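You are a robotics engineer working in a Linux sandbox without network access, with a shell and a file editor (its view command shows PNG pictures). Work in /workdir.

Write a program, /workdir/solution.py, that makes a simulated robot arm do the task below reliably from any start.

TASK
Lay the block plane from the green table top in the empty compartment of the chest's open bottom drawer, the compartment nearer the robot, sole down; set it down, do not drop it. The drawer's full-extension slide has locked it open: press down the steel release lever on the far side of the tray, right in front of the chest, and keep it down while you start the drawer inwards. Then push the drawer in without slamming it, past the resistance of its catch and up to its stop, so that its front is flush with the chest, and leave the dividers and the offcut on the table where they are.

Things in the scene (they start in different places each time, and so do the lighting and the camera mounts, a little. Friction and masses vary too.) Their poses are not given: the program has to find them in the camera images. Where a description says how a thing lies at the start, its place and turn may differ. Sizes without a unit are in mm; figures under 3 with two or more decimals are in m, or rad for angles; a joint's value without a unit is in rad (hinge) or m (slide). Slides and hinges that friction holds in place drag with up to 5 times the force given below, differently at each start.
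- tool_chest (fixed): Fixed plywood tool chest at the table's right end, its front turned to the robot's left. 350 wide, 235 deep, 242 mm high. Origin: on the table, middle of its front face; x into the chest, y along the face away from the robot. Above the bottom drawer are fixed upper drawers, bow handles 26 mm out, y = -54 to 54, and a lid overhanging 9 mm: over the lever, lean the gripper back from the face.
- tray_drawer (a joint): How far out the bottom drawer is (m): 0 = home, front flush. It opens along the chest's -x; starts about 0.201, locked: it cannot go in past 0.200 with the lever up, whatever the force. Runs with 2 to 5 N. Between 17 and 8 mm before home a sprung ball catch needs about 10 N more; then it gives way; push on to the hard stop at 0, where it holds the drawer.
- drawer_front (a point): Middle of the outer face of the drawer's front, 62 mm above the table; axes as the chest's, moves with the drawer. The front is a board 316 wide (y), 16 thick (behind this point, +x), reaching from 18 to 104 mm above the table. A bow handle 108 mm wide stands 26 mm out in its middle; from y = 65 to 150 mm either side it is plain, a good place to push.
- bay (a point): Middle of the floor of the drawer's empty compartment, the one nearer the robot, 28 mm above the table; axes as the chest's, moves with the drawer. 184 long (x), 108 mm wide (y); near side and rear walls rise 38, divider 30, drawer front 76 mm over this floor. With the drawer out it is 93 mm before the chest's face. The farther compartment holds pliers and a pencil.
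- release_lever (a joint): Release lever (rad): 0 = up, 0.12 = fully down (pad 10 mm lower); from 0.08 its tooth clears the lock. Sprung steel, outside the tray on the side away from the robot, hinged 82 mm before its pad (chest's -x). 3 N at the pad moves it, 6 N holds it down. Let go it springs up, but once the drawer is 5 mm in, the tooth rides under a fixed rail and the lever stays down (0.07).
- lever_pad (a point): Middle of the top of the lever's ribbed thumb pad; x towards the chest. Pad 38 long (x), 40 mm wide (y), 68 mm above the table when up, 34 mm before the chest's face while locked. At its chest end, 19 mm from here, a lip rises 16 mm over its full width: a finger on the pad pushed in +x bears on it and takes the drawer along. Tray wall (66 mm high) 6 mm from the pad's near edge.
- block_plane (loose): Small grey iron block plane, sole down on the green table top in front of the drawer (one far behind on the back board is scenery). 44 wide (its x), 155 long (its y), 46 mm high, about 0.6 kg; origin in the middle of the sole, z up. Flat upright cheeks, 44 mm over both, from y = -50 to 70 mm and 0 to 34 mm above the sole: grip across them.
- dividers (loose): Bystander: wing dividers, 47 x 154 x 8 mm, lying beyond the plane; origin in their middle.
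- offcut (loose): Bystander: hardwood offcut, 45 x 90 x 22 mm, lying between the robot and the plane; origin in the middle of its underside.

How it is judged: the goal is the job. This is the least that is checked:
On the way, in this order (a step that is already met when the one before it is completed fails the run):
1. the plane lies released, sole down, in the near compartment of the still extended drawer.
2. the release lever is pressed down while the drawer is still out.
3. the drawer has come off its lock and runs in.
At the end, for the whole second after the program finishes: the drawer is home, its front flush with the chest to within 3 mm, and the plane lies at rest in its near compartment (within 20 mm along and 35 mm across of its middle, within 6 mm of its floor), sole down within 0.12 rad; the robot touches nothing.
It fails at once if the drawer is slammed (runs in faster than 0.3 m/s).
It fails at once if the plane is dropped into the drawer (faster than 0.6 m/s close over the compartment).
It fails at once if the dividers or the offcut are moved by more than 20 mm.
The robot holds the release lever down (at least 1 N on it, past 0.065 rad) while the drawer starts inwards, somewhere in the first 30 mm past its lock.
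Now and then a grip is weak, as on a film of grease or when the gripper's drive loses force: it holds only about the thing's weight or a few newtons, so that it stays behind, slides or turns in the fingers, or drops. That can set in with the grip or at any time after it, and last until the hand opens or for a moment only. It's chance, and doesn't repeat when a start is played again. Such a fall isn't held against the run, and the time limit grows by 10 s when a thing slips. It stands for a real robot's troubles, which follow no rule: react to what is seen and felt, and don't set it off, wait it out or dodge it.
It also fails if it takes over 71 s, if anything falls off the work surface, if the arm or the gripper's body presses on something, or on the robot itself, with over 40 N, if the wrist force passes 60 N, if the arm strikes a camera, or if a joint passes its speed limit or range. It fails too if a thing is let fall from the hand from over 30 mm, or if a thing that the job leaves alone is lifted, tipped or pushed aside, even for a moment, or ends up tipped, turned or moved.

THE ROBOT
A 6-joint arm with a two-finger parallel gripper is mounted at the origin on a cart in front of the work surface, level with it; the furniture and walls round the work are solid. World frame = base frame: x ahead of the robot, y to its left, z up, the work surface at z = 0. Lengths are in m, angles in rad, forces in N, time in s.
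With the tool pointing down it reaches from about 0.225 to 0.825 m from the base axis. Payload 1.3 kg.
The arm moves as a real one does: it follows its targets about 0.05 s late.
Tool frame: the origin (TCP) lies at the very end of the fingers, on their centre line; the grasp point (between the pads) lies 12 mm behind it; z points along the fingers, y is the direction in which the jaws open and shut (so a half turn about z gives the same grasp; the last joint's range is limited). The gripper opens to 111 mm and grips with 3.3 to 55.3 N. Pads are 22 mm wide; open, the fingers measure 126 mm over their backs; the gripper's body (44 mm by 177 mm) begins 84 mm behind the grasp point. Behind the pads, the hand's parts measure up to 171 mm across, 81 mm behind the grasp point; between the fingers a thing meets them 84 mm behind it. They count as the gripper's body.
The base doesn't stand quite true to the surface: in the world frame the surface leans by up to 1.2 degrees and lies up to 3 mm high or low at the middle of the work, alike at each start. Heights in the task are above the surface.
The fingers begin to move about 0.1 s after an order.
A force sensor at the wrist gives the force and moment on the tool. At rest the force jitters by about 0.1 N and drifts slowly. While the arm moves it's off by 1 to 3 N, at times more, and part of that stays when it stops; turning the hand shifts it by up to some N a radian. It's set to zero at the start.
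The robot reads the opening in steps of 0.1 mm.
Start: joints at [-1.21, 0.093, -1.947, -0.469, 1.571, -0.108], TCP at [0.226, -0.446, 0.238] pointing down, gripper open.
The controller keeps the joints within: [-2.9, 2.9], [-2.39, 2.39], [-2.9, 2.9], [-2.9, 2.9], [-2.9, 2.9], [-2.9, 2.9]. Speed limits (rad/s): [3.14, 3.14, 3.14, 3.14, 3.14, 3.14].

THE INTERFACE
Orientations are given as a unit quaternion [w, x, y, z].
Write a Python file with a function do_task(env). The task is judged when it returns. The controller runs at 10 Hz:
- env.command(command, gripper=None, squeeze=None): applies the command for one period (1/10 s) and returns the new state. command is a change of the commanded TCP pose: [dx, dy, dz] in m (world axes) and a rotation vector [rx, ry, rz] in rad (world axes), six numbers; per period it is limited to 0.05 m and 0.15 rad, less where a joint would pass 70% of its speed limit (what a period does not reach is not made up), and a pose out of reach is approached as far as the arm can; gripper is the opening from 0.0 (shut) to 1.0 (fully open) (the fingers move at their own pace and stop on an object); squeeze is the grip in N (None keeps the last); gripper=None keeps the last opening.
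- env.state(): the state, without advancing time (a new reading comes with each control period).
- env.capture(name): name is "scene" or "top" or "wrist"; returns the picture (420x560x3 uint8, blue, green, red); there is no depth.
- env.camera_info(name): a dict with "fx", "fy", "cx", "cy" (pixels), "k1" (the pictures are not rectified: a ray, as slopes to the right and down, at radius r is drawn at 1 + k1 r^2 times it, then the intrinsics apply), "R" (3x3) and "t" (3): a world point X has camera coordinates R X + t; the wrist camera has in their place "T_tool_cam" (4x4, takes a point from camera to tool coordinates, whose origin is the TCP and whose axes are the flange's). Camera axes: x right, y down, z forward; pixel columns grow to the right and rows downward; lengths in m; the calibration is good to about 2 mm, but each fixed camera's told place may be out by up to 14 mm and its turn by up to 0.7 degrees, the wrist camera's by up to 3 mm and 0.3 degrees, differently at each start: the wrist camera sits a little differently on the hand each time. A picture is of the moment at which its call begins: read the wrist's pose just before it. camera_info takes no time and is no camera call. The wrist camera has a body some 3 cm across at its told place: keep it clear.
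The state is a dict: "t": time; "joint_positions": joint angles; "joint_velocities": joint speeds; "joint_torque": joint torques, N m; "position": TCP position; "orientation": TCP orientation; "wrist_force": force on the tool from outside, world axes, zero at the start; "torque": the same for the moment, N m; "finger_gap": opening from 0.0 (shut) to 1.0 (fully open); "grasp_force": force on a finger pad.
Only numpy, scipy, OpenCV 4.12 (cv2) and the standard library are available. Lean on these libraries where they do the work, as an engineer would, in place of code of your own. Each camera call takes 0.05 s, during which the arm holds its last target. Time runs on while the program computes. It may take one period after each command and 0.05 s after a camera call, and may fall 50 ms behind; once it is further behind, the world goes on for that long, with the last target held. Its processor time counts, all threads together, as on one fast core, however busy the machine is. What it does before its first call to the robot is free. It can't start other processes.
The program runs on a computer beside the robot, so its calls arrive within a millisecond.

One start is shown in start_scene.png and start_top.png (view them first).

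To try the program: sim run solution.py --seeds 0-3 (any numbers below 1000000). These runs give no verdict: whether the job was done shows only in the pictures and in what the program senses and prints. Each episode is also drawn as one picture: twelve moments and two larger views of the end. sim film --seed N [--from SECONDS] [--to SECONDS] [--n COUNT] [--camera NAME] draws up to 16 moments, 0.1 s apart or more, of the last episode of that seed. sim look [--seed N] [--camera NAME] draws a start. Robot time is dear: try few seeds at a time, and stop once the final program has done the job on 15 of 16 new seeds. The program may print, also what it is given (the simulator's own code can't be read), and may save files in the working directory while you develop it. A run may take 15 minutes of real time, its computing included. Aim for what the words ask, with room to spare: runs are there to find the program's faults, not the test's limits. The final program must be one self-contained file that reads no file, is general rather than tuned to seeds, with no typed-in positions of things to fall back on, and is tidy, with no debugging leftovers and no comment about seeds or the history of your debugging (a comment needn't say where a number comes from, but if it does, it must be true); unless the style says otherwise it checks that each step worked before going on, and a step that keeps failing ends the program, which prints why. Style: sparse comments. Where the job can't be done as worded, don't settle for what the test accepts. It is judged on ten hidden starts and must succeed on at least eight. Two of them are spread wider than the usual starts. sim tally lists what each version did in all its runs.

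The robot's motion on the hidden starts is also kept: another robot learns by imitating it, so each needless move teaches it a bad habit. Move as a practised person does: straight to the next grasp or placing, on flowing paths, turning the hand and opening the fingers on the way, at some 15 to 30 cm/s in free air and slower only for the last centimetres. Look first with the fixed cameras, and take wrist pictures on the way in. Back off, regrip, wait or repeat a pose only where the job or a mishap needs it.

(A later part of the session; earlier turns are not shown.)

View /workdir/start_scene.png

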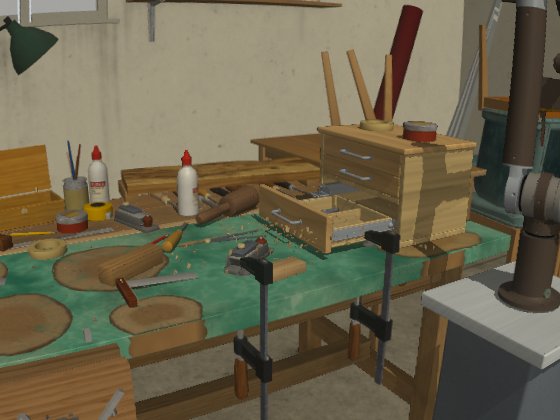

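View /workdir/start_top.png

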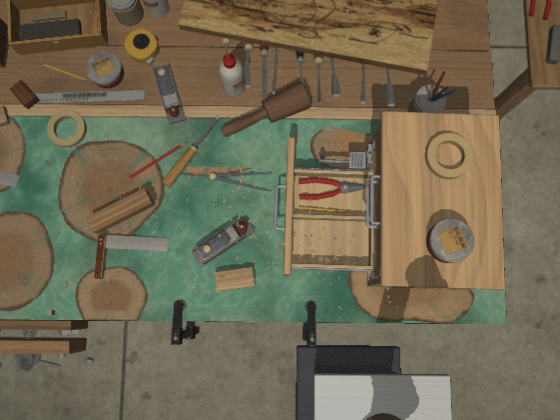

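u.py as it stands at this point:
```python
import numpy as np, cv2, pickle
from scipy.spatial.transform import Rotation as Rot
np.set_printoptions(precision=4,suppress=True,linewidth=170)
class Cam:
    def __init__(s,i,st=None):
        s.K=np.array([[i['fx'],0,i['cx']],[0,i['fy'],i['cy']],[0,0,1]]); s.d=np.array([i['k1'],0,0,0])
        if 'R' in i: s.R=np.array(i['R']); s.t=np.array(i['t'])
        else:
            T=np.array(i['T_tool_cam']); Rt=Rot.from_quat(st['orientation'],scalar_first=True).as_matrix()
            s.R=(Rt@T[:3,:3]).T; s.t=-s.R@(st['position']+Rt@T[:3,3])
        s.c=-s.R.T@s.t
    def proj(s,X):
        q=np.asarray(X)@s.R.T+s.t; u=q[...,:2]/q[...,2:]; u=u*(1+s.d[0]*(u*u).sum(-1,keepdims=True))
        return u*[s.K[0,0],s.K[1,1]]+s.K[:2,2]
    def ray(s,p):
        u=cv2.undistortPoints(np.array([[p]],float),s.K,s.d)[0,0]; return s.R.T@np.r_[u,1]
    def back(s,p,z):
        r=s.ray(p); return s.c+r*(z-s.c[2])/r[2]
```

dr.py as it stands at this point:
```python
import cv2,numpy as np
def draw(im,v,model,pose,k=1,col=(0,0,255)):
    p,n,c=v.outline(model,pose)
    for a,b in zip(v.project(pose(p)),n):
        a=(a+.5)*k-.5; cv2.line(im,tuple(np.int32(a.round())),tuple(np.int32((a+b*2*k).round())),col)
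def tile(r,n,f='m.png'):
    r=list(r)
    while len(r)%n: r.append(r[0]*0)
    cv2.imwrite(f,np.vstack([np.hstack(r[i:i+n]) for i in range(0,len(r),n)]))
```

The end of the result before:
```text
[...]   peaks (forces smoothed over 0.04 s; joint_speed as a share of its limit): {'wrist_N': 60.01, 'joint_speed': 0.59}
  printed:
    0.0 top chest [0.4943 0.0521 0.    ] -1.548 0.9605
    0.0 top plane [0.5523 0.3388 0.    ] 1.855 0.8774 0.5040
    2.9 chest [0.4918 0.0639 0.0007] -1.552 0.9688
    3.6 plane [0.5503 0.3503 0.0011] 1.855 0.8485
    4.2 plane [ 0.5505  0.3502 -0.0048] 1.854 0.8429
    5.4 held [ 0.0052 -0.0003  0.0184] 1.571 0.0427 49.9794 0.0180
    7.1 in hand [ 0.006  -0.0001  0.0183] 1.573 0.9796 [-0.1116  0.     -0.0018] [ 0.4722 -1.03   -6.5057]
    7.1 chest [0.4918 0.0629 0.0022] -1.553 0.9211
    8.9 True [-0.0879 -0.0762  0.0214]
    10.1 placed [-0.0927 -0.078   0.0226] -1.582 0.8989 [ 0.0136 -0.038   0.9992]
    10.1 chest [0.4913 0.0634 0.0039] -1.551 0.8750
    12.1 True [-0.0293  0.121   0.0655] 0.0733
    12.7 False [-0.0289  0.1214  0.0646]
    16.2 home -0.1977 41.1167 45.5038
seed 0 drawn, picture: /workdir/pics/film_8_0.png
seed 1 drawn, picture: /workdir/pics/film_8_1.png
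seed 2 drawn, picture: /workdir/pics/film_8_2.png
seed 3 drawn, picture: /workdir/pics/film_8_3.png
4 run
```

```bash
cd /workdir; cat > show.py <<'E'
from u import *
from dr import tile
import sys
L,P=pickle.load(open('d/run%s.pkl'%sys.argv[1],'rb'))
for c,g,s in L:
    if float(sys.argv[2])<=s['t']<=float(sys.argv[3]):
        e=Rot.from_quat(s['orientation'],scalar_first=True).as_euler('ZYX')
        print('%.2f'%s['t'],(c[:3]*1e3).round(1),(s['position']*1e3).round(1),e.round(3),s['wrist_force'].round(1),s['torque'].round(2),'%.1f %.1f'%(s['finger_gap']*111,s['grasp_force']))
tile([p[3] for p in P],4,'m%s.png'%sys.argv[1])
E
python3 show.py 3 4.4 14.5; echo; python3 show.py 2 5.6 9; echo;python3 show.py 1 10.8 19.2
```

View /workdir/pics/film_8_1.png

View /workdir/m2.png

View /workdir/m3.png

```text

5.67 [-0.2  0.5 -1.3] [487.9 498.6   3.1] [ 1.837 -0.005  3.141] [-2.2  1.6 -0.4] [ 0.03 -0.03  0.03] 70.0 0.0
5.77 [0. 0. 0.] [487.7 497.7   1.6] [ 1.837 -0.002 -3.14 ] [-2.2  1.1 -0.7] [ 0.   -0.02  0.03] 60.2 0.0
5.87 [0. 0. 0.] [487.7 497.9   1.8] [ 1.837 -0.003 -3.14 ] [-2.4  1.3 -0.2] [ 0.03 -0.03  0.03] 45.1 0.0
5.97 [0. 0. 0.] [487.8 497.8   1.8] [ 1.837 -0.002 -3.14 ] [-2.4  1.5 -0.6] [ 0.05 -0.12  0.02] 43.4 50.0
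6.07 [0. 0. 0.] [487.8 497.8   1.8] [ 1.839 -0.001 -3.14 ] [-2.6  1.1 -0.5] [-0.06 -0.05  0.04] 43.4 50.0
6.17 [0. 0. 8.] [487.4 497.6   1.9] [ 1.84   0.001 -3.136] [-0.3  2.8 -2.3] [ 0.26 -0.43  0.02] 43.4 50.0
6.27 [ 0.  0. 16.] [483.  494.8   6.4] [ 1.837  0.009 -3.118] [-3.3 -0.3 -6.6] [-0.04  0.04  0.04] 43.2 50.0
6.37 [ 0.  0. 24.] [482.9 495.6  27.1] [ 1.838  0.008 -3.119] [-2.9  2.5 -5.4] [-0.03  0.06  0.04] 42.4 50.0
6.47 [ 0.  0. 28.] [484.5 499.5  57.9] [ 1.838 -0.003 -3.127] [-1.1  3.1  0.5] [ 0.07 -0.07  0.03] 18.3 0.0

10.86 [ 7.1 -2.4 -7. ] [680.   38.8 100.1] [1.575 0.477 3.092] [-3.5  8.4 -1.6] [0.37 0.07 0.09] 0.5 0.0
10.96 [ 0.8 -2.1 -9.7] [683.5  36.6  91.4] [1.58  0.489 3.096] [-3.5  8.1 -1.8] [0.39 0.11 0.06] 0.5 0.0
11.06 [ 0.8 -1.9 -8.8] [686.2  35.6  84.2] [1.583 0.493 3.091] [-3.8  7.8 -2.1] [0.38 0.07 0.09] 0.5 0.0
11.16 [ 0.2 -0.2 -1. ] [686.5  35.7  79. ] [1.591 0.495 3.096] [-3.4  7.9 -3.9] [0.45 0.11 0.07] 0.5 0.0
11.26 [0.1 0.1 0.5] [687.7  35.1  80.6] [1.594 0.497 3.093] [-2.6  7.9 -1.8] [0.36 0.05 0.1 ] 0.5 0.0
11.36 [ 0.1 -0.  -2.3] [687.4  35.1  79.3] [1.612 0.498 3.103] [-2.9  8.2 -2.2] [0.38 0.07 0.09] 0.5 0.0
11.46 [ 0.  0. -2.] [687.3  35.   77.3] [1.622 0.499 3.109] [-3.5  8.3 -2.3] [0.37 0.11 0.06] 0.5 0.6
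11.56 [ 0.  0. -2.] [688.1  35.1  76.9] [1.639 0.502 3.114] [-5.7  7.9  0.2] [ 0.18  0.43 -0.06] 0.5 1.5
11.66 [ 0.  0. -2.] [688.2  34.7  75.2] [1.633 0.504 3.112] [-7.3  7.3  1. ] [ 0.03  0.74 -0.26] 0.5 1.8
11.76 [ 0.  0. -2.] [688.7  34.4  73.4] [1.629 0.504 3.109] [-7.5  7.6  1.7] [-0.02  0.86 -0.32] 0.5 2.1
11.86 [ 0.  0. -2.] [688.8  34.1  71.6] [1.626 0.505 3.107] [-7.8  7.8  2.5] [-0.04  0.83 -0.3 ] 0.5 2.4
11.96 [ 0.  0. -2.] [688.8  33.8  69.7] [1.624 0.508 3.106] [-7.1  8.   3. ] [-0.03  0.77 -0.28] 0.5 2.6
12.06 [ 0.  0. -2.] [688.9  33.7  68.2] [1.624 0.513 3.105] [-8.1  8.1  5.7] [-0.31  0.91 -0.36] 0.5 4.3
12.16 [ 0.  0. -2.] [689.1  33.7  68.1] [1.625 0.516 3.103] [-12.1   7.6   8.8] [-0.7   1.6  -0.74] 0.5 5.5
12.26 [ 0.3 -3.   0. ] [689.2  33.8  68. ] [1.627 0.519 3.102] [-13.6   7.7  10.4] [-0.89  1.82 -0.87] 0.5 6.5
12.36 [ 0.3 -3.   0. ] [689.3  33.8  68. ] [1.631 0.518 3.102] [-14.1   7.6  10.3] [-0.84  1.92 -0.92] 0.5 6.4
12.46 [ 0.3 -3.   0. ] [689.5  33.6  67.8] [1.634 0.513 3.103] [-16.7  10.3  12.7] [-0.48  2.35 -1.1 ] 0.5 7.3
12.56 [ 0.3 -3.   0. ] [689.6  33.6  67.8] [1.638 0.51  3.103] [-17.9  11.7  13.8] [-0.37  2.58 -1.2 ] 0.5 7.8
12.66 [ 0.3 -3.   0. ] [689.8  32.5  67.7] [1.641 0.509 3.103] [-18.7  12.2  14.4] [-0.33  2.68 -1.24] 0.5 8.0
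12.76 [ 0.3 -3.   0. ] [690.1  29.7  67.8] [1.641 0.51  3.103] [-18.4  11.8  13.8] [-0.34  2.6  -1.2 ] 0.5 7.7
12.86 [-0.4  1.8  6.3] [690.1  27.   68. ] [1.639 0.514 3.105] [-13.6  10.   10.8] [-0.44  1.84 -0.85] 0.5 6.6
12.96 [-1.1  6.7 12.5] [688.5  27.   70.5] [1.609 0.511 3.099] [1.  9.  1.4] [ 0.17 -0.75  0.29] 0.5 2.3
13.06 [-1.9 12.  18.3] [681.7  28.9  76.1] [1.613 0.51  3.127] [-3.4  6.3 -4.7] [0.37 0.09 0.06] 0.5 0.0
13.16 [-1.9 12.1 17.1] [680.1  43.3  93.3] [1.616 0.522 3.125] [-3.5  8.1 -2. ] [0.38 0.05 0.08] 0.5 0.0
13.26 [-3.1 17.7 11.9] [679.2  58.4 109.7] [1.612 0.538 3.118] [-2.2  8.6 -2.5] [0.39 0.04 0.09] 0.5 0.0
13.36 [-4.2 23.   6.3] [675.8  76.2 118.2] [1.608 0.563 3.118] [-2.4  7.2 -2.5] [0.36 0.04 0.09] 0.5 0.0
13.46 [-5.3 27.5  0.4] [670.3 102.7 122.2] [1.609 0.591 3.116] [-3.4  6.6 -3.4] [0.46 0.09 0.06] 0.5 0.0
13.56 [-5.3 27.5  0.3] [666.1 131.4 127.7] [1.603 0.622 3.103] [-3.1  7.5 -1.6] [0.44 0.07 0.08] 0.5 0.0
13.66 [-5.3 27.5  0.3] [660.5 159.  128.3] [1.603 0.655 3.101] [-2.1  7.7 -3.3] [0.49 0.08 0.08] 0.5 0.0
13.76 [-4.6 24.3  0.3] [655.1 185.9 128.5] [1.604 0.686 3.099] [-2.5  7.8 -3.1] [0.51 0.09 0.07] 0.5 0.0
13.86 [-3.4 18.   0.2] [649.6 211.3 128.8] [1.61  0.711 3.097] [-2.8  8.2 -4.7] [0.52 0.1  0.08] 0.5 0.0
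13.96 [-2.7 14.2 -6.7] [646.9 228.6 126.8] [1.608 0.729 3.09 ] [-3.4  9.1 -2.5] [0.52 0.09 0.08] 0.5 0.0
14.06 [ -1.7   8.9 -12.5] [645.2 237.8 117. ] [1.611 0.747 3.093] [-3.1  7.7 -3.5] [0.54 0.11 0.07] 0.5 0.0
14.16 [ -0.5   2.1 -15.9] [643.8 243.4 103.4] [1.62  0.757 3.1  ] [-3.9  9.2 -3.3] [0.62 0.18 0.02] 0.5 0.0
14.26 [  1.   -5.4 -14.7] [647.8 241.9  92. ] [1.611 0.755 3.086] [-3.6  7.6 -2.6] [0.54 0.12 0.07] 0.5 0.0
14.36 [ 1.2 -6.3 -8.2] [648.6 236.3  80.6] [1.614 0.752 3.088] [-4.   8.  -4.2] [0.57 0.14 0.06] 0.5 0.0
14.46 [ 0.6 -5.1 -0.5] [650.  228.7  76.2] [1.616 0.749 3.092] [-3.8  8.7 -4.3] [0.53 0.14 0.05] 0.5 0.0
14.56 [ 0.6 -5.  -0.3] [651.9 220.5  74.2] [1.615 0.75  3.095] [-3.3  8.8 -4. ] [0.54 0.1  0.08] 0.5 0.0
14.66 [ 0.6 -5.  -0.3] [652.3 211.7  71. ] [1.618 0.754 3.103] [-2.5  7.2 -4. ] [0.51 0.08 0.09] 0.5 0.0
14.76 [ 0.6 -5.  -0.3] [652.  208.7  71.5] [1.621 0.753 3.103] [-3.1  8.4 -4.1] [0.55 0.11 0.06] 0.5 0.0
14.86 [ 0.6 -5.  -0.3] [652.8 205.5  73.7] [1.621 0.752 3.098] [-3.2  8.2 -3.3] [0.54 0.11 0.08] 0.5 0.0
14.96 [ 0.6 -5.  -0.3] [653.4 200.7  74.7] [1.62  0.751 3.097] [-3.5  7.8 -4. ] [0.54 0.11 0.07] 0.5 0.0
15.06 [ 0.6 -5.  -0.3] [653.5 198.7  75.3] [1.625 0.745 3.097] [-2.3 10.  -4.9] [1.02 0.03 0.21] 0.5 1.0
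15.16 [ 0.6 -5.  -0.3] [652.2 198.4  75. ] [1.642 0.748 3.104] [-4.6 12.1 -1.8] [0.78 0.2  0.03] 0.5 2.3
15.26 [ 0.5 -3.9 -0.2] [652.3 197.5  75.1] [1.635 0.739 3.098] [-4.3 15.3 -3.6] [1.45 0.23 0.08] 0.5 3.4
15.36 [  1.4 -11.9  -0.1] [652.8 193.1  75.2] [1.638 0.732 3.097] [-4.6 17.3 -2.6] [1.72 0.3  0.04] 0.5 4.5
15.46 [  1.7 -14.9   0. ] [654.2 180.4  75.1] [1.639 0.732 3.097] [-6.  16.7 -2. ] [ 1.49  0.43 -0.1 ] 0.5 4.2
15.56 [  1.7 -14.9   0. ] [656.3 162.9  75.2] [1.627 0.737 3.091] [-6.8 14.1 -1.4] [ 1.13  0.56 -0.31] 0.5 3.3
15.66 [  1.7 -14.9   0. ] [658.2 146.4  75.1] [1.626 0.739 3.092] [-8.5 14.5 -1. ] [ 0.95  0.75 -0.5 ] 0.5 3.2
15.76 [  1.7 -14.9   0. ] [659.9 131.6  75.2] [1.626 0.738 3.092] [-9.3 15.  -1. ] [ 0.91  0.9  -0.68] 0.5 3.5
15.86 [  1.7 -14.9   0. ] [661.6 116.9  75.1] [1.627 0.738 3.093] [-10.4  14.3   0.1] [ 0.89  0.99 -0.75] 0.5 3.5
15.96 [  1.7 -14.9   0. ] [663.4 101.8  75.1] [1.627 0.739 3.093] [-10.6  14.1   0.9] [ 0.83  1.07 -0.84] 0.5 3.5
16.06 [  1.7 -14.9   0. ] [665.3  86.6  75. ] [1.627 0.74  3.093] [-10.7  13.3  -0.8] [ 0.83  1.07 -0.85] 0.5 3.4
16.16 [  1.7 -14.9   0. ] [667.3  71.5  75. ] [1.627 0.74  3.093] [-10.8  15.    0.3] [ 0.85  1.07 -0.85] 0.5 3.4
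16.26 [  1.6 -13.5   0. ] [669.   56.6  74.9] [1.627 0.741 3.094] [-10.   14.   -0.3] [ 0.83  1.05 -0.83] 0.5 3.2
16.36 [ 0.6 -5.6  0. ] [670.3  44.2  75. ] [1.624 0.744 3.094] [-7.7 11.  -2.8] [ 0.82  0.69 -0.48] 0.5 1.9
16.46 [ 0.3 -3.  -0. ] [670.9  39.6  75.1] [1.622 0.742 3.094] [-8.2 12.  -2.7] [ 0.94  0.78 -0.56] 0.5 2.4
16.56 [ 0.3 -3.  -0. ] [671.   38.8  75. ] [1.625 0.74  3.094] [-10.   14.   -1.8] [ 1.02  1.02 -0.78] 0.5 3.2
16.66 [ 0.3 -3.  -0. ] [671.2  36.7  75.1] [1.626 0.74  3.094] [-10.1  13.7  -1.5] [ 1.02  1.03 -0.79] 0.5 3.1
16.76 [ 0.3 -3.  -0. ] [671.6  33.6  75.1] [1.626 0.74  3.094] [-9.8 13.4 -1.9] [ 1.03  0.99 -0.75] 0.5 3.0
16.86 [ 0.3 -3.  -0. ] [671.9  30.6  75.2] [1.626 0.739 3.094] [-9.5 13.4 -2.5] [ 1.08  0.98 -0.74] 0.5 3.0
16.96 [ 0.3 -3.  -0. ] [672.2  27.8  75.2] [1.626 0.738 3.095] [-9.4 13.3 -2.1] [ 1.11  0.99 -0.73] 0.5 3.0
17.06 [ 0.3 -3.  -0. ] [672.5  24.9  75.2] [1.626 0.738 3.095] [-9.6 13.3 -2.8] [ 1.16  0.97 -0.71] 0.5 3.0
17.16 [ 0.1 -0.8 -0. ] [672.7  22.3  75.3] [1.625 0.738 3.095] [-8.4 12.8 -3.5] [ 1.16  0.85 -0.59] 0.5 2.6
17.26 [ 0.2 -1.5  0. ] [672.8  21.8  75.3] [1.626 0.737 3.095] [-9.7 13.7 -3. ] [ 1.24  0.99 -0.71] 0.5 3.2
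17.36 [ 0.2 -1.5  0. ] [672.9  21.8  75.2] [1.627 0.735 3.095] [-10.6  15.   -2.2] [ 1.31  1.16 -0.87] 0.5 3.9
17.46 [ 0.2 -1.5  0. ] [672.9  21.7  75.2] [1.629 0.734 3.095] [-11.8  16.   -1.4] [ 1.36  1.31 -1.  ] 0.5 4.4
17.56 [ 0.2 -1.5  0. ] [672.9  21.7  75.1] [1.631 0.733 3.095] [-13.  17.  -1.] [ 1.4   1.44 -1.13] 0.5 4.9
17.66 [ 0.2 -1.5  0. ] [672.9  21.5  75.1] [1.633 0.732 3.095] [-14.2  18.   -0.3] [ 1.44  1.6  -1.28] 0.5 5.5
17.76 [ 0.2 -1.5  0. ] [673.   21.5  75.1] [1.634 0.731 3.095] [-15.2  19.1   0.6] [ 1.48  1.76 -1.42] 0.5 6.1
17.86 [ 0.2 -1.5  0. ] [673.   21.4  75.1] [1.636 0.731 3.095] [-16.1  20.    1.2] [ 1.52  1.9  -1.55] 0.5 6.5
17.96 [ 0.2 -1.5  0. ] [673.1  20.4  75.1] [1.637 0.731 3.095] [-16.   19.6   0.4] [ 1.52  1.87 -1.52] 0.5 6.3
18.06 [ 0.2 -1.5  0. ] [673.3  17.7  75.2] [1.636 0.731 3.096] [-13.8  18.1  -0.9] [ 1.51  1.62 -1.29] 0.5 5.3
18.16 [ 0.2 -1.5  0. ] [673.7  14.   75.3] [1.634 0.732 3.096] [-11.5  15.6  -3. ] [ 1.52  1.29 -0.97] 0.5 4.2
18.26 [ 0.2 -1.5  0. ] [674.1  10.1  75.4] [1.631 0.733 3.096] [-8.9 14.  -4.7] [ 1.53  0.99 -0.67] 0.5 3.2
18.36 [ 0.2 -1.5  0. ] [674.4   6.4  75.6] [1.628 0.733 3.096] [-7.3 12.4 -6.4] [ 1.54  0.74 -0.42] 0.5 2.4
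18.46 [ 0.2 -1.5  0. ] [674.8   4.3  75.9] [1.625 0.731 3.094] [-8.  13.  -6.3] [ 1.71  0.83 -0.48] 0.5 2.8
18.56 [ 0.2 -1.5  0. ] [674.8   4.2  75.8] [1.627 0.73  3.094] [-9.5 14.7 -5.3] [ 1.75  1.02 -0.65] 0.5 3.8
18.66 [ 0.2 -1.5  0. ] [674.9   4.2  75.8] [1.629 0.729 3.095] [-10.2  15.8  -4.6] [ 1.78  1.14 -0.76] 0.5 4.2
18.76 [ 0.1 -0.5  0. ] [674.9   4.2  75.7] [1.631 0.729 3.095] [-10.6  15.9  -4.4] [ 1.79  1.18 -0.81] 0.5 4.4
18.86 [-0.8  7.1  2.4] [674.7   4.2  75.8] [1.626 0.731 3.093] [-6.1 14.4 -5.5] [ 1.76  0.55 -0.2 ] 0.5 3.4
18.96 [-1.6 14.2  4.6] [672.3   4.6  77.7] [1.633 0.752 3.109] [-3.7  7.3 -4.6] [0.5  0.14 0.03] 0.5 0.0
19.06 [-1.6 14.2  4.6] [671.4  10.3  82.8] [1.62  0.755 3.106] [-3.4  7.  -4.3] [0.5  0.09 0.07] 0.5 0.0
19.16 [-1.6 14.2  4.6] [670.1  23.7  87.4] [1.619 0.755 3.106] [-4.   7.3 -4.5] [0.58 0.11 0.07] 0.5 0.0
Traceback (most recent call last):
  File "/workdir/show.py", line 4, in <module>
    L,P=pickle.load(open('d/run%s.pkl'%sys.argv[1],'rb'))
                    ~~~~^^^^^^^^^^^^^^^^^^^^^^^^^^^^^^^^
FileNotFoundError: [Errno 2] No such file or directory: 'd/run3.pkl'
```

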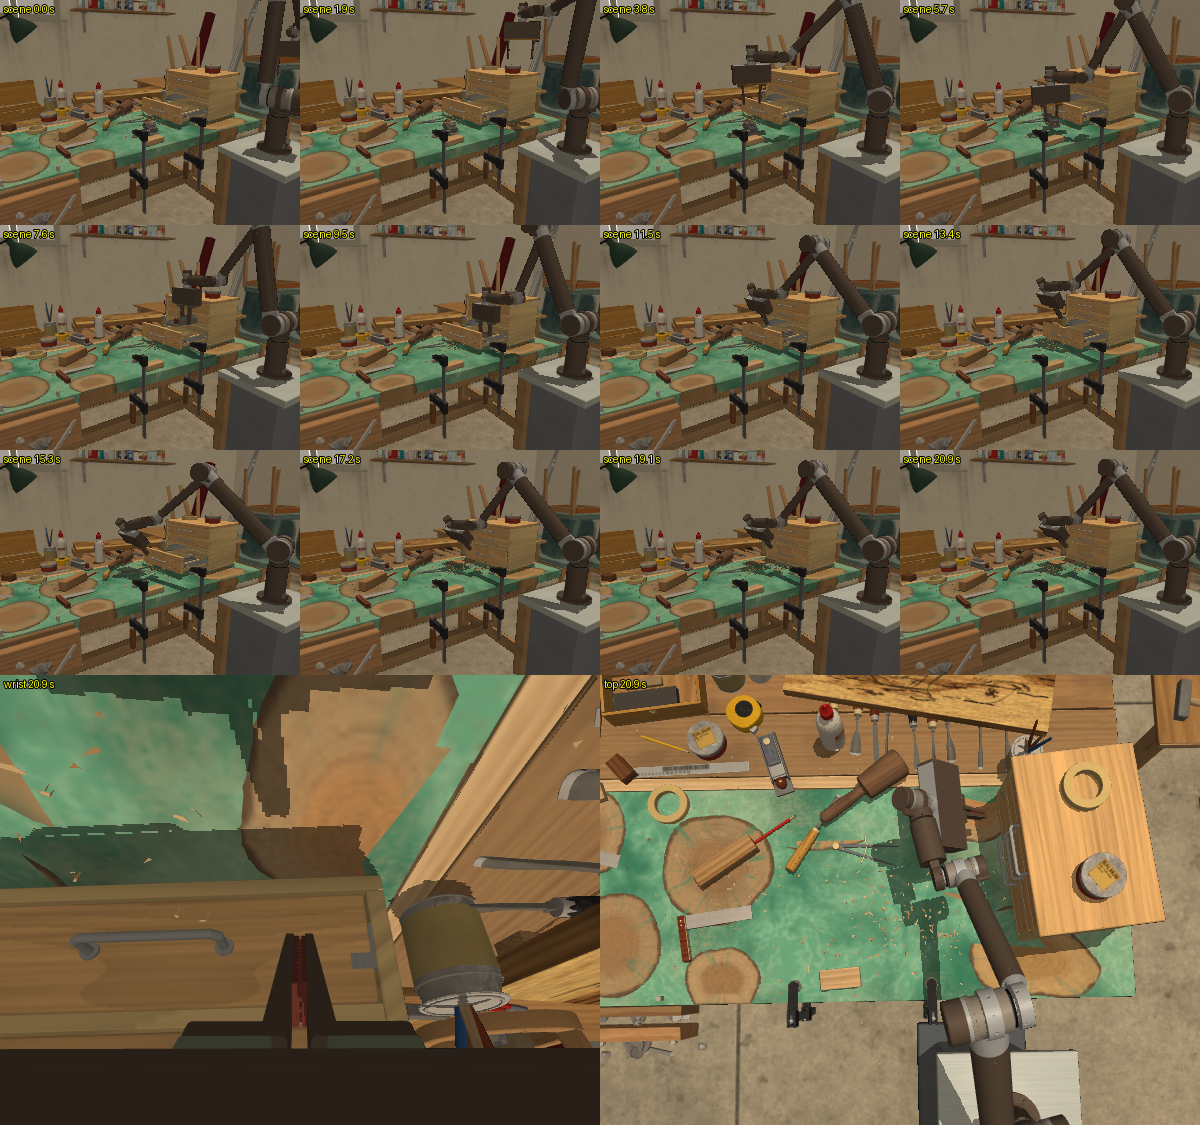

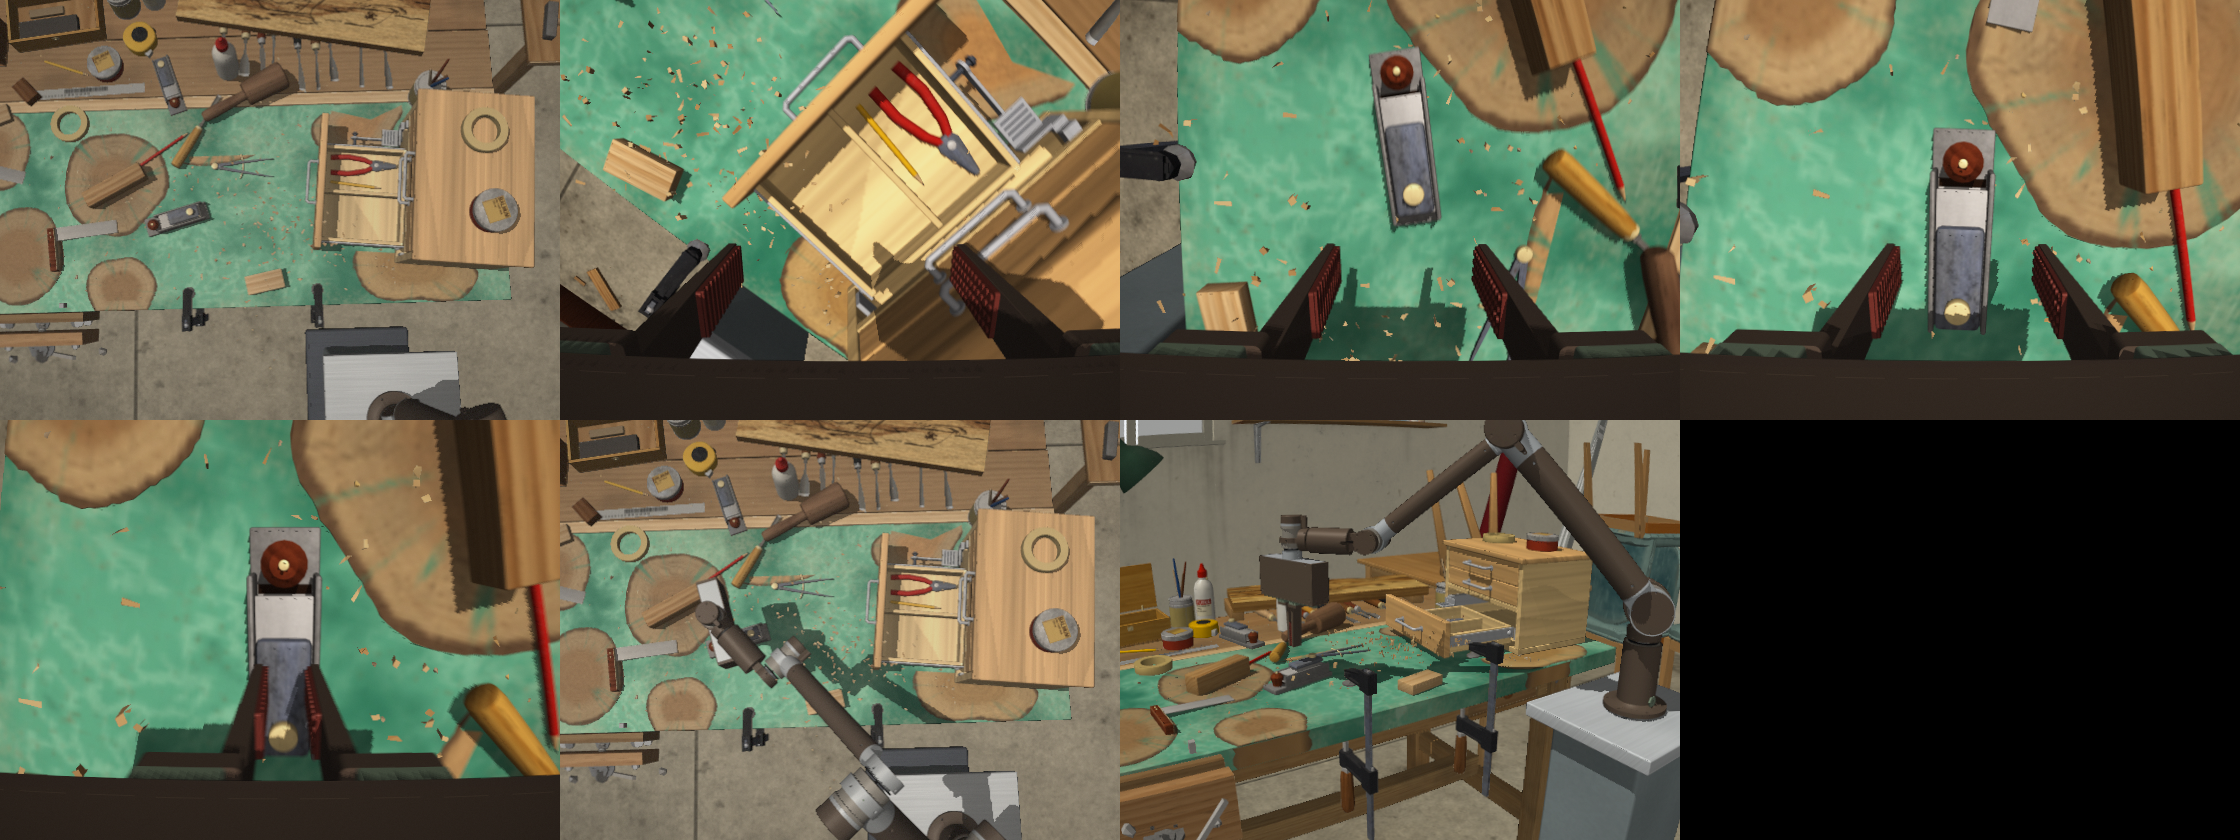

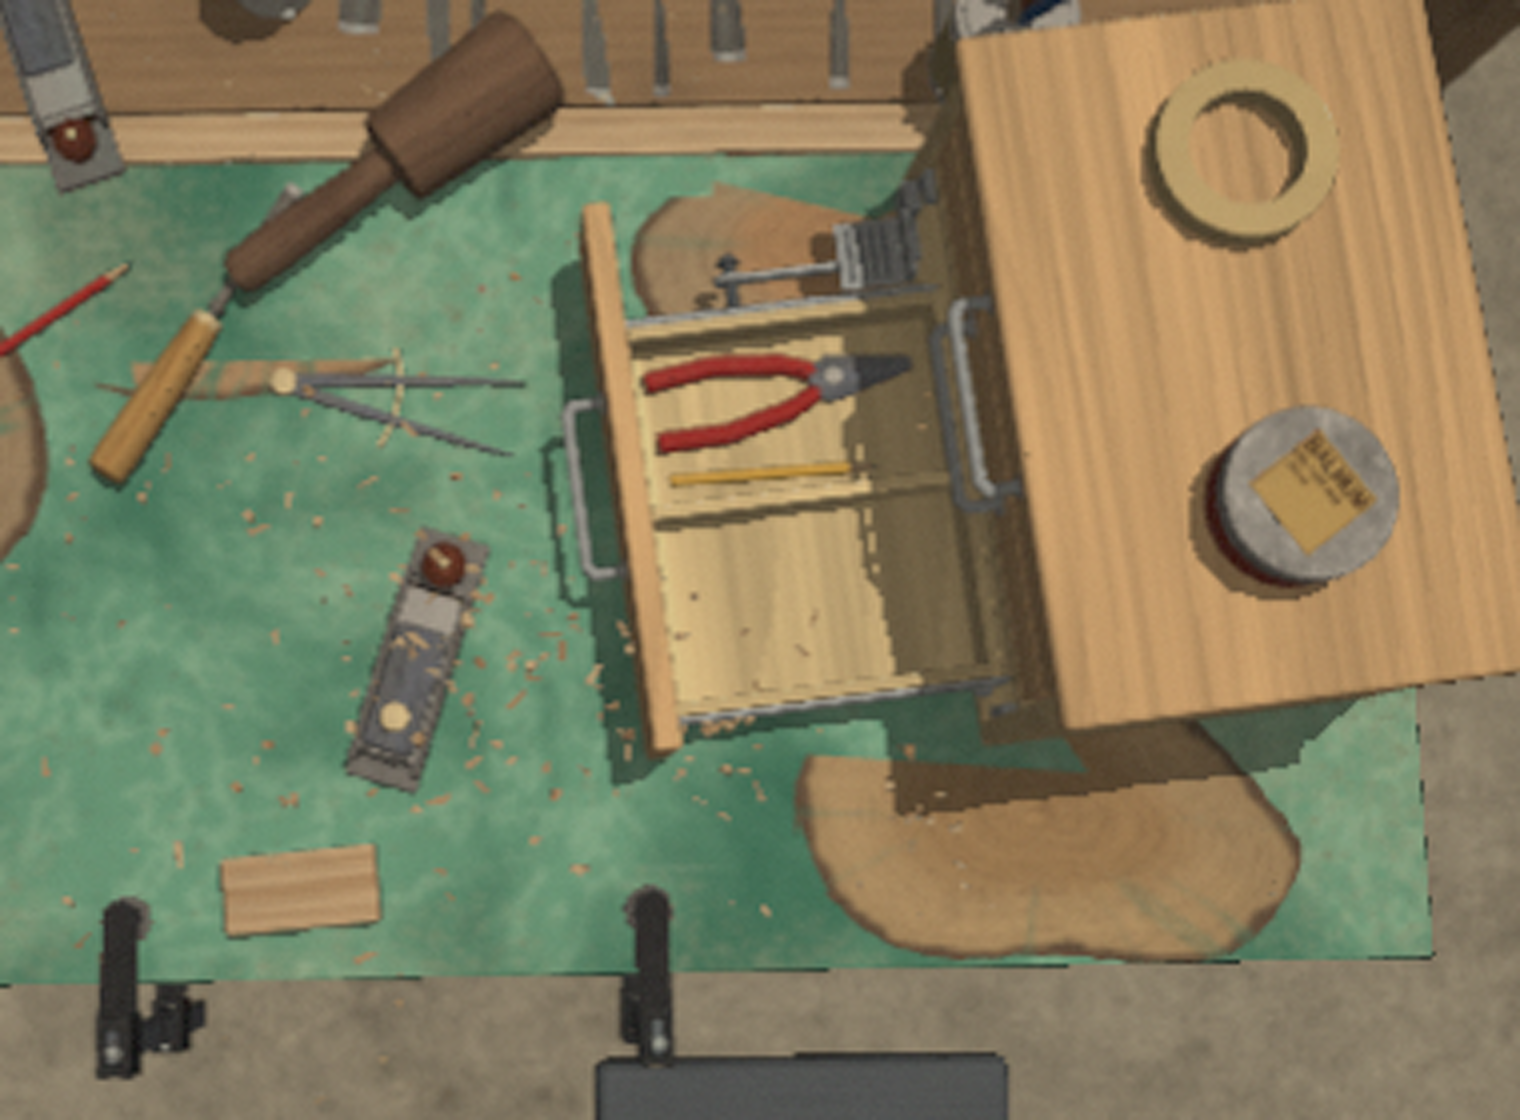

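```bash
cd /workdir; cat > cal.py <<'E'
exec(open('base.py').read());exec(open('job.py').read())
import pickle
from dr import *
np.set_printoptions(precision=4,suppress=True,linewidth=170)
S=[('survey0',(8,9,10,11,13,14),(.472,.312,1.129)),('run0',(2,3),(.472,.312,1.129)),('run1',(2,3),(.456,.307,1.27)),('run2',(2,3),(.4865,.504,-2.872))]
V=[];r=[]
for k,(f,ids,p) in enumerate(S):
    L,P=pickle.load(open('d/%s.pkl'%f,'rb'))
    for i in ids:
        v=View(P[i][3],P[i][2],P[i][1]);q,s=v.fit(PLANE,Pose.level((p[0],p[1],0.0005),p[2]),(.01,.01,0,0,0,.05));V.append((v,q))
        im=cv2.resize(P[i][3],None,fx=3,fy=3,interpolation=cv2.INTER_CUBIC);draw(im,v,PLANE,q,3)
        r.append(cv2.getRectSubPix(im,(660,700),tuple(v.project(q((0,0,.015)))*3)))
tile([r[i] for i in (3,4,7,8,9,11)],3)
from scipy.optimize import minimize
def model(a): return [((-a[0],a[1],0),(a[0],a[2],a[3]),0),((-a[0],a[4],0),(a[0],a[5],a[6]),0)]+PLANE[2:]
for th in (.003,.004,.005,.006,.008):
  for L in (.0775,.0765):
    m=model([.022,-L,L,th,-.05,.07,.034]);o=[v.fit(m,q,(.01,.01,.01,0,0,.05)) for v,q in V]
    print(th,L,np.array([a.t[2]*1e3 for a,b in o]).round(1),np.mean([b for a,b in o]).round(3))
E
python3 cal.py
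```

View /workdir/m.png

```text
0.003 0.0775 [  3.   -1.   -1.9  -4.   -3.7   4.2  -5.5  -5.6 -10.9  -7.2   0.4  -6.4] 0.904
0.003 0.0765 [ 6.5 -2.4 -5.7 -4.1 -4.2  3.1 -4.6 -5.7 -9.2 -6.3  0.8 -6.6] 0.887
0.004 0.0775 [  2.4  -1.1  -0.5  -3.8  -3.3   3.6  -4.4  -5.6 -10.9  -7.3   0.   -6.5] 0.906
0.004 0.0765 [ 5.9 -2.7 -5.9 -4.1 -4.3  5.7 -4.9 -5.6 -9.2 -6.3  0.5 -6.6] 0.89
0.005 0.0775 [  1.7  -1.9  -0.3  -3.9  -3.2   3.1  -4.5  -6.  -10.9  -7.3  -0.3  -6.5] 0.914
0.005 0.0765 [ 5.1 -1.4 -5.  -4.  -3.9  5.6 -5.5 -5.6 -9.2 -6.4  0.2 -6.7] 0.898
0.006 0.0775 [  1.   -2.2  -0.5  -3.1  -2.3   2.5  -1.9  -6.  -10.9  -7.4   0.4  -6.5] 0.921
0.006 0.0765 [ 4.8 -0.9 -5.  -4.1 -3.3  5.1 -5.7 -5.6 -9.2 -6.4  1.  -6.7] 0.903
0.008 0.0775 [ -2.1  -0.2  -1.1  -1.6  -1.4   1.3  -2.1  -1.  -10.9  -7.5  -0.6  -6.7] 0.93
0.008 0.0765 [ 3.2 -1.3 -0.3 -4.2 -3.   4.1 -4.8 -6.1 -9.2 -6.5  0.3 -6.8] 0.912
```

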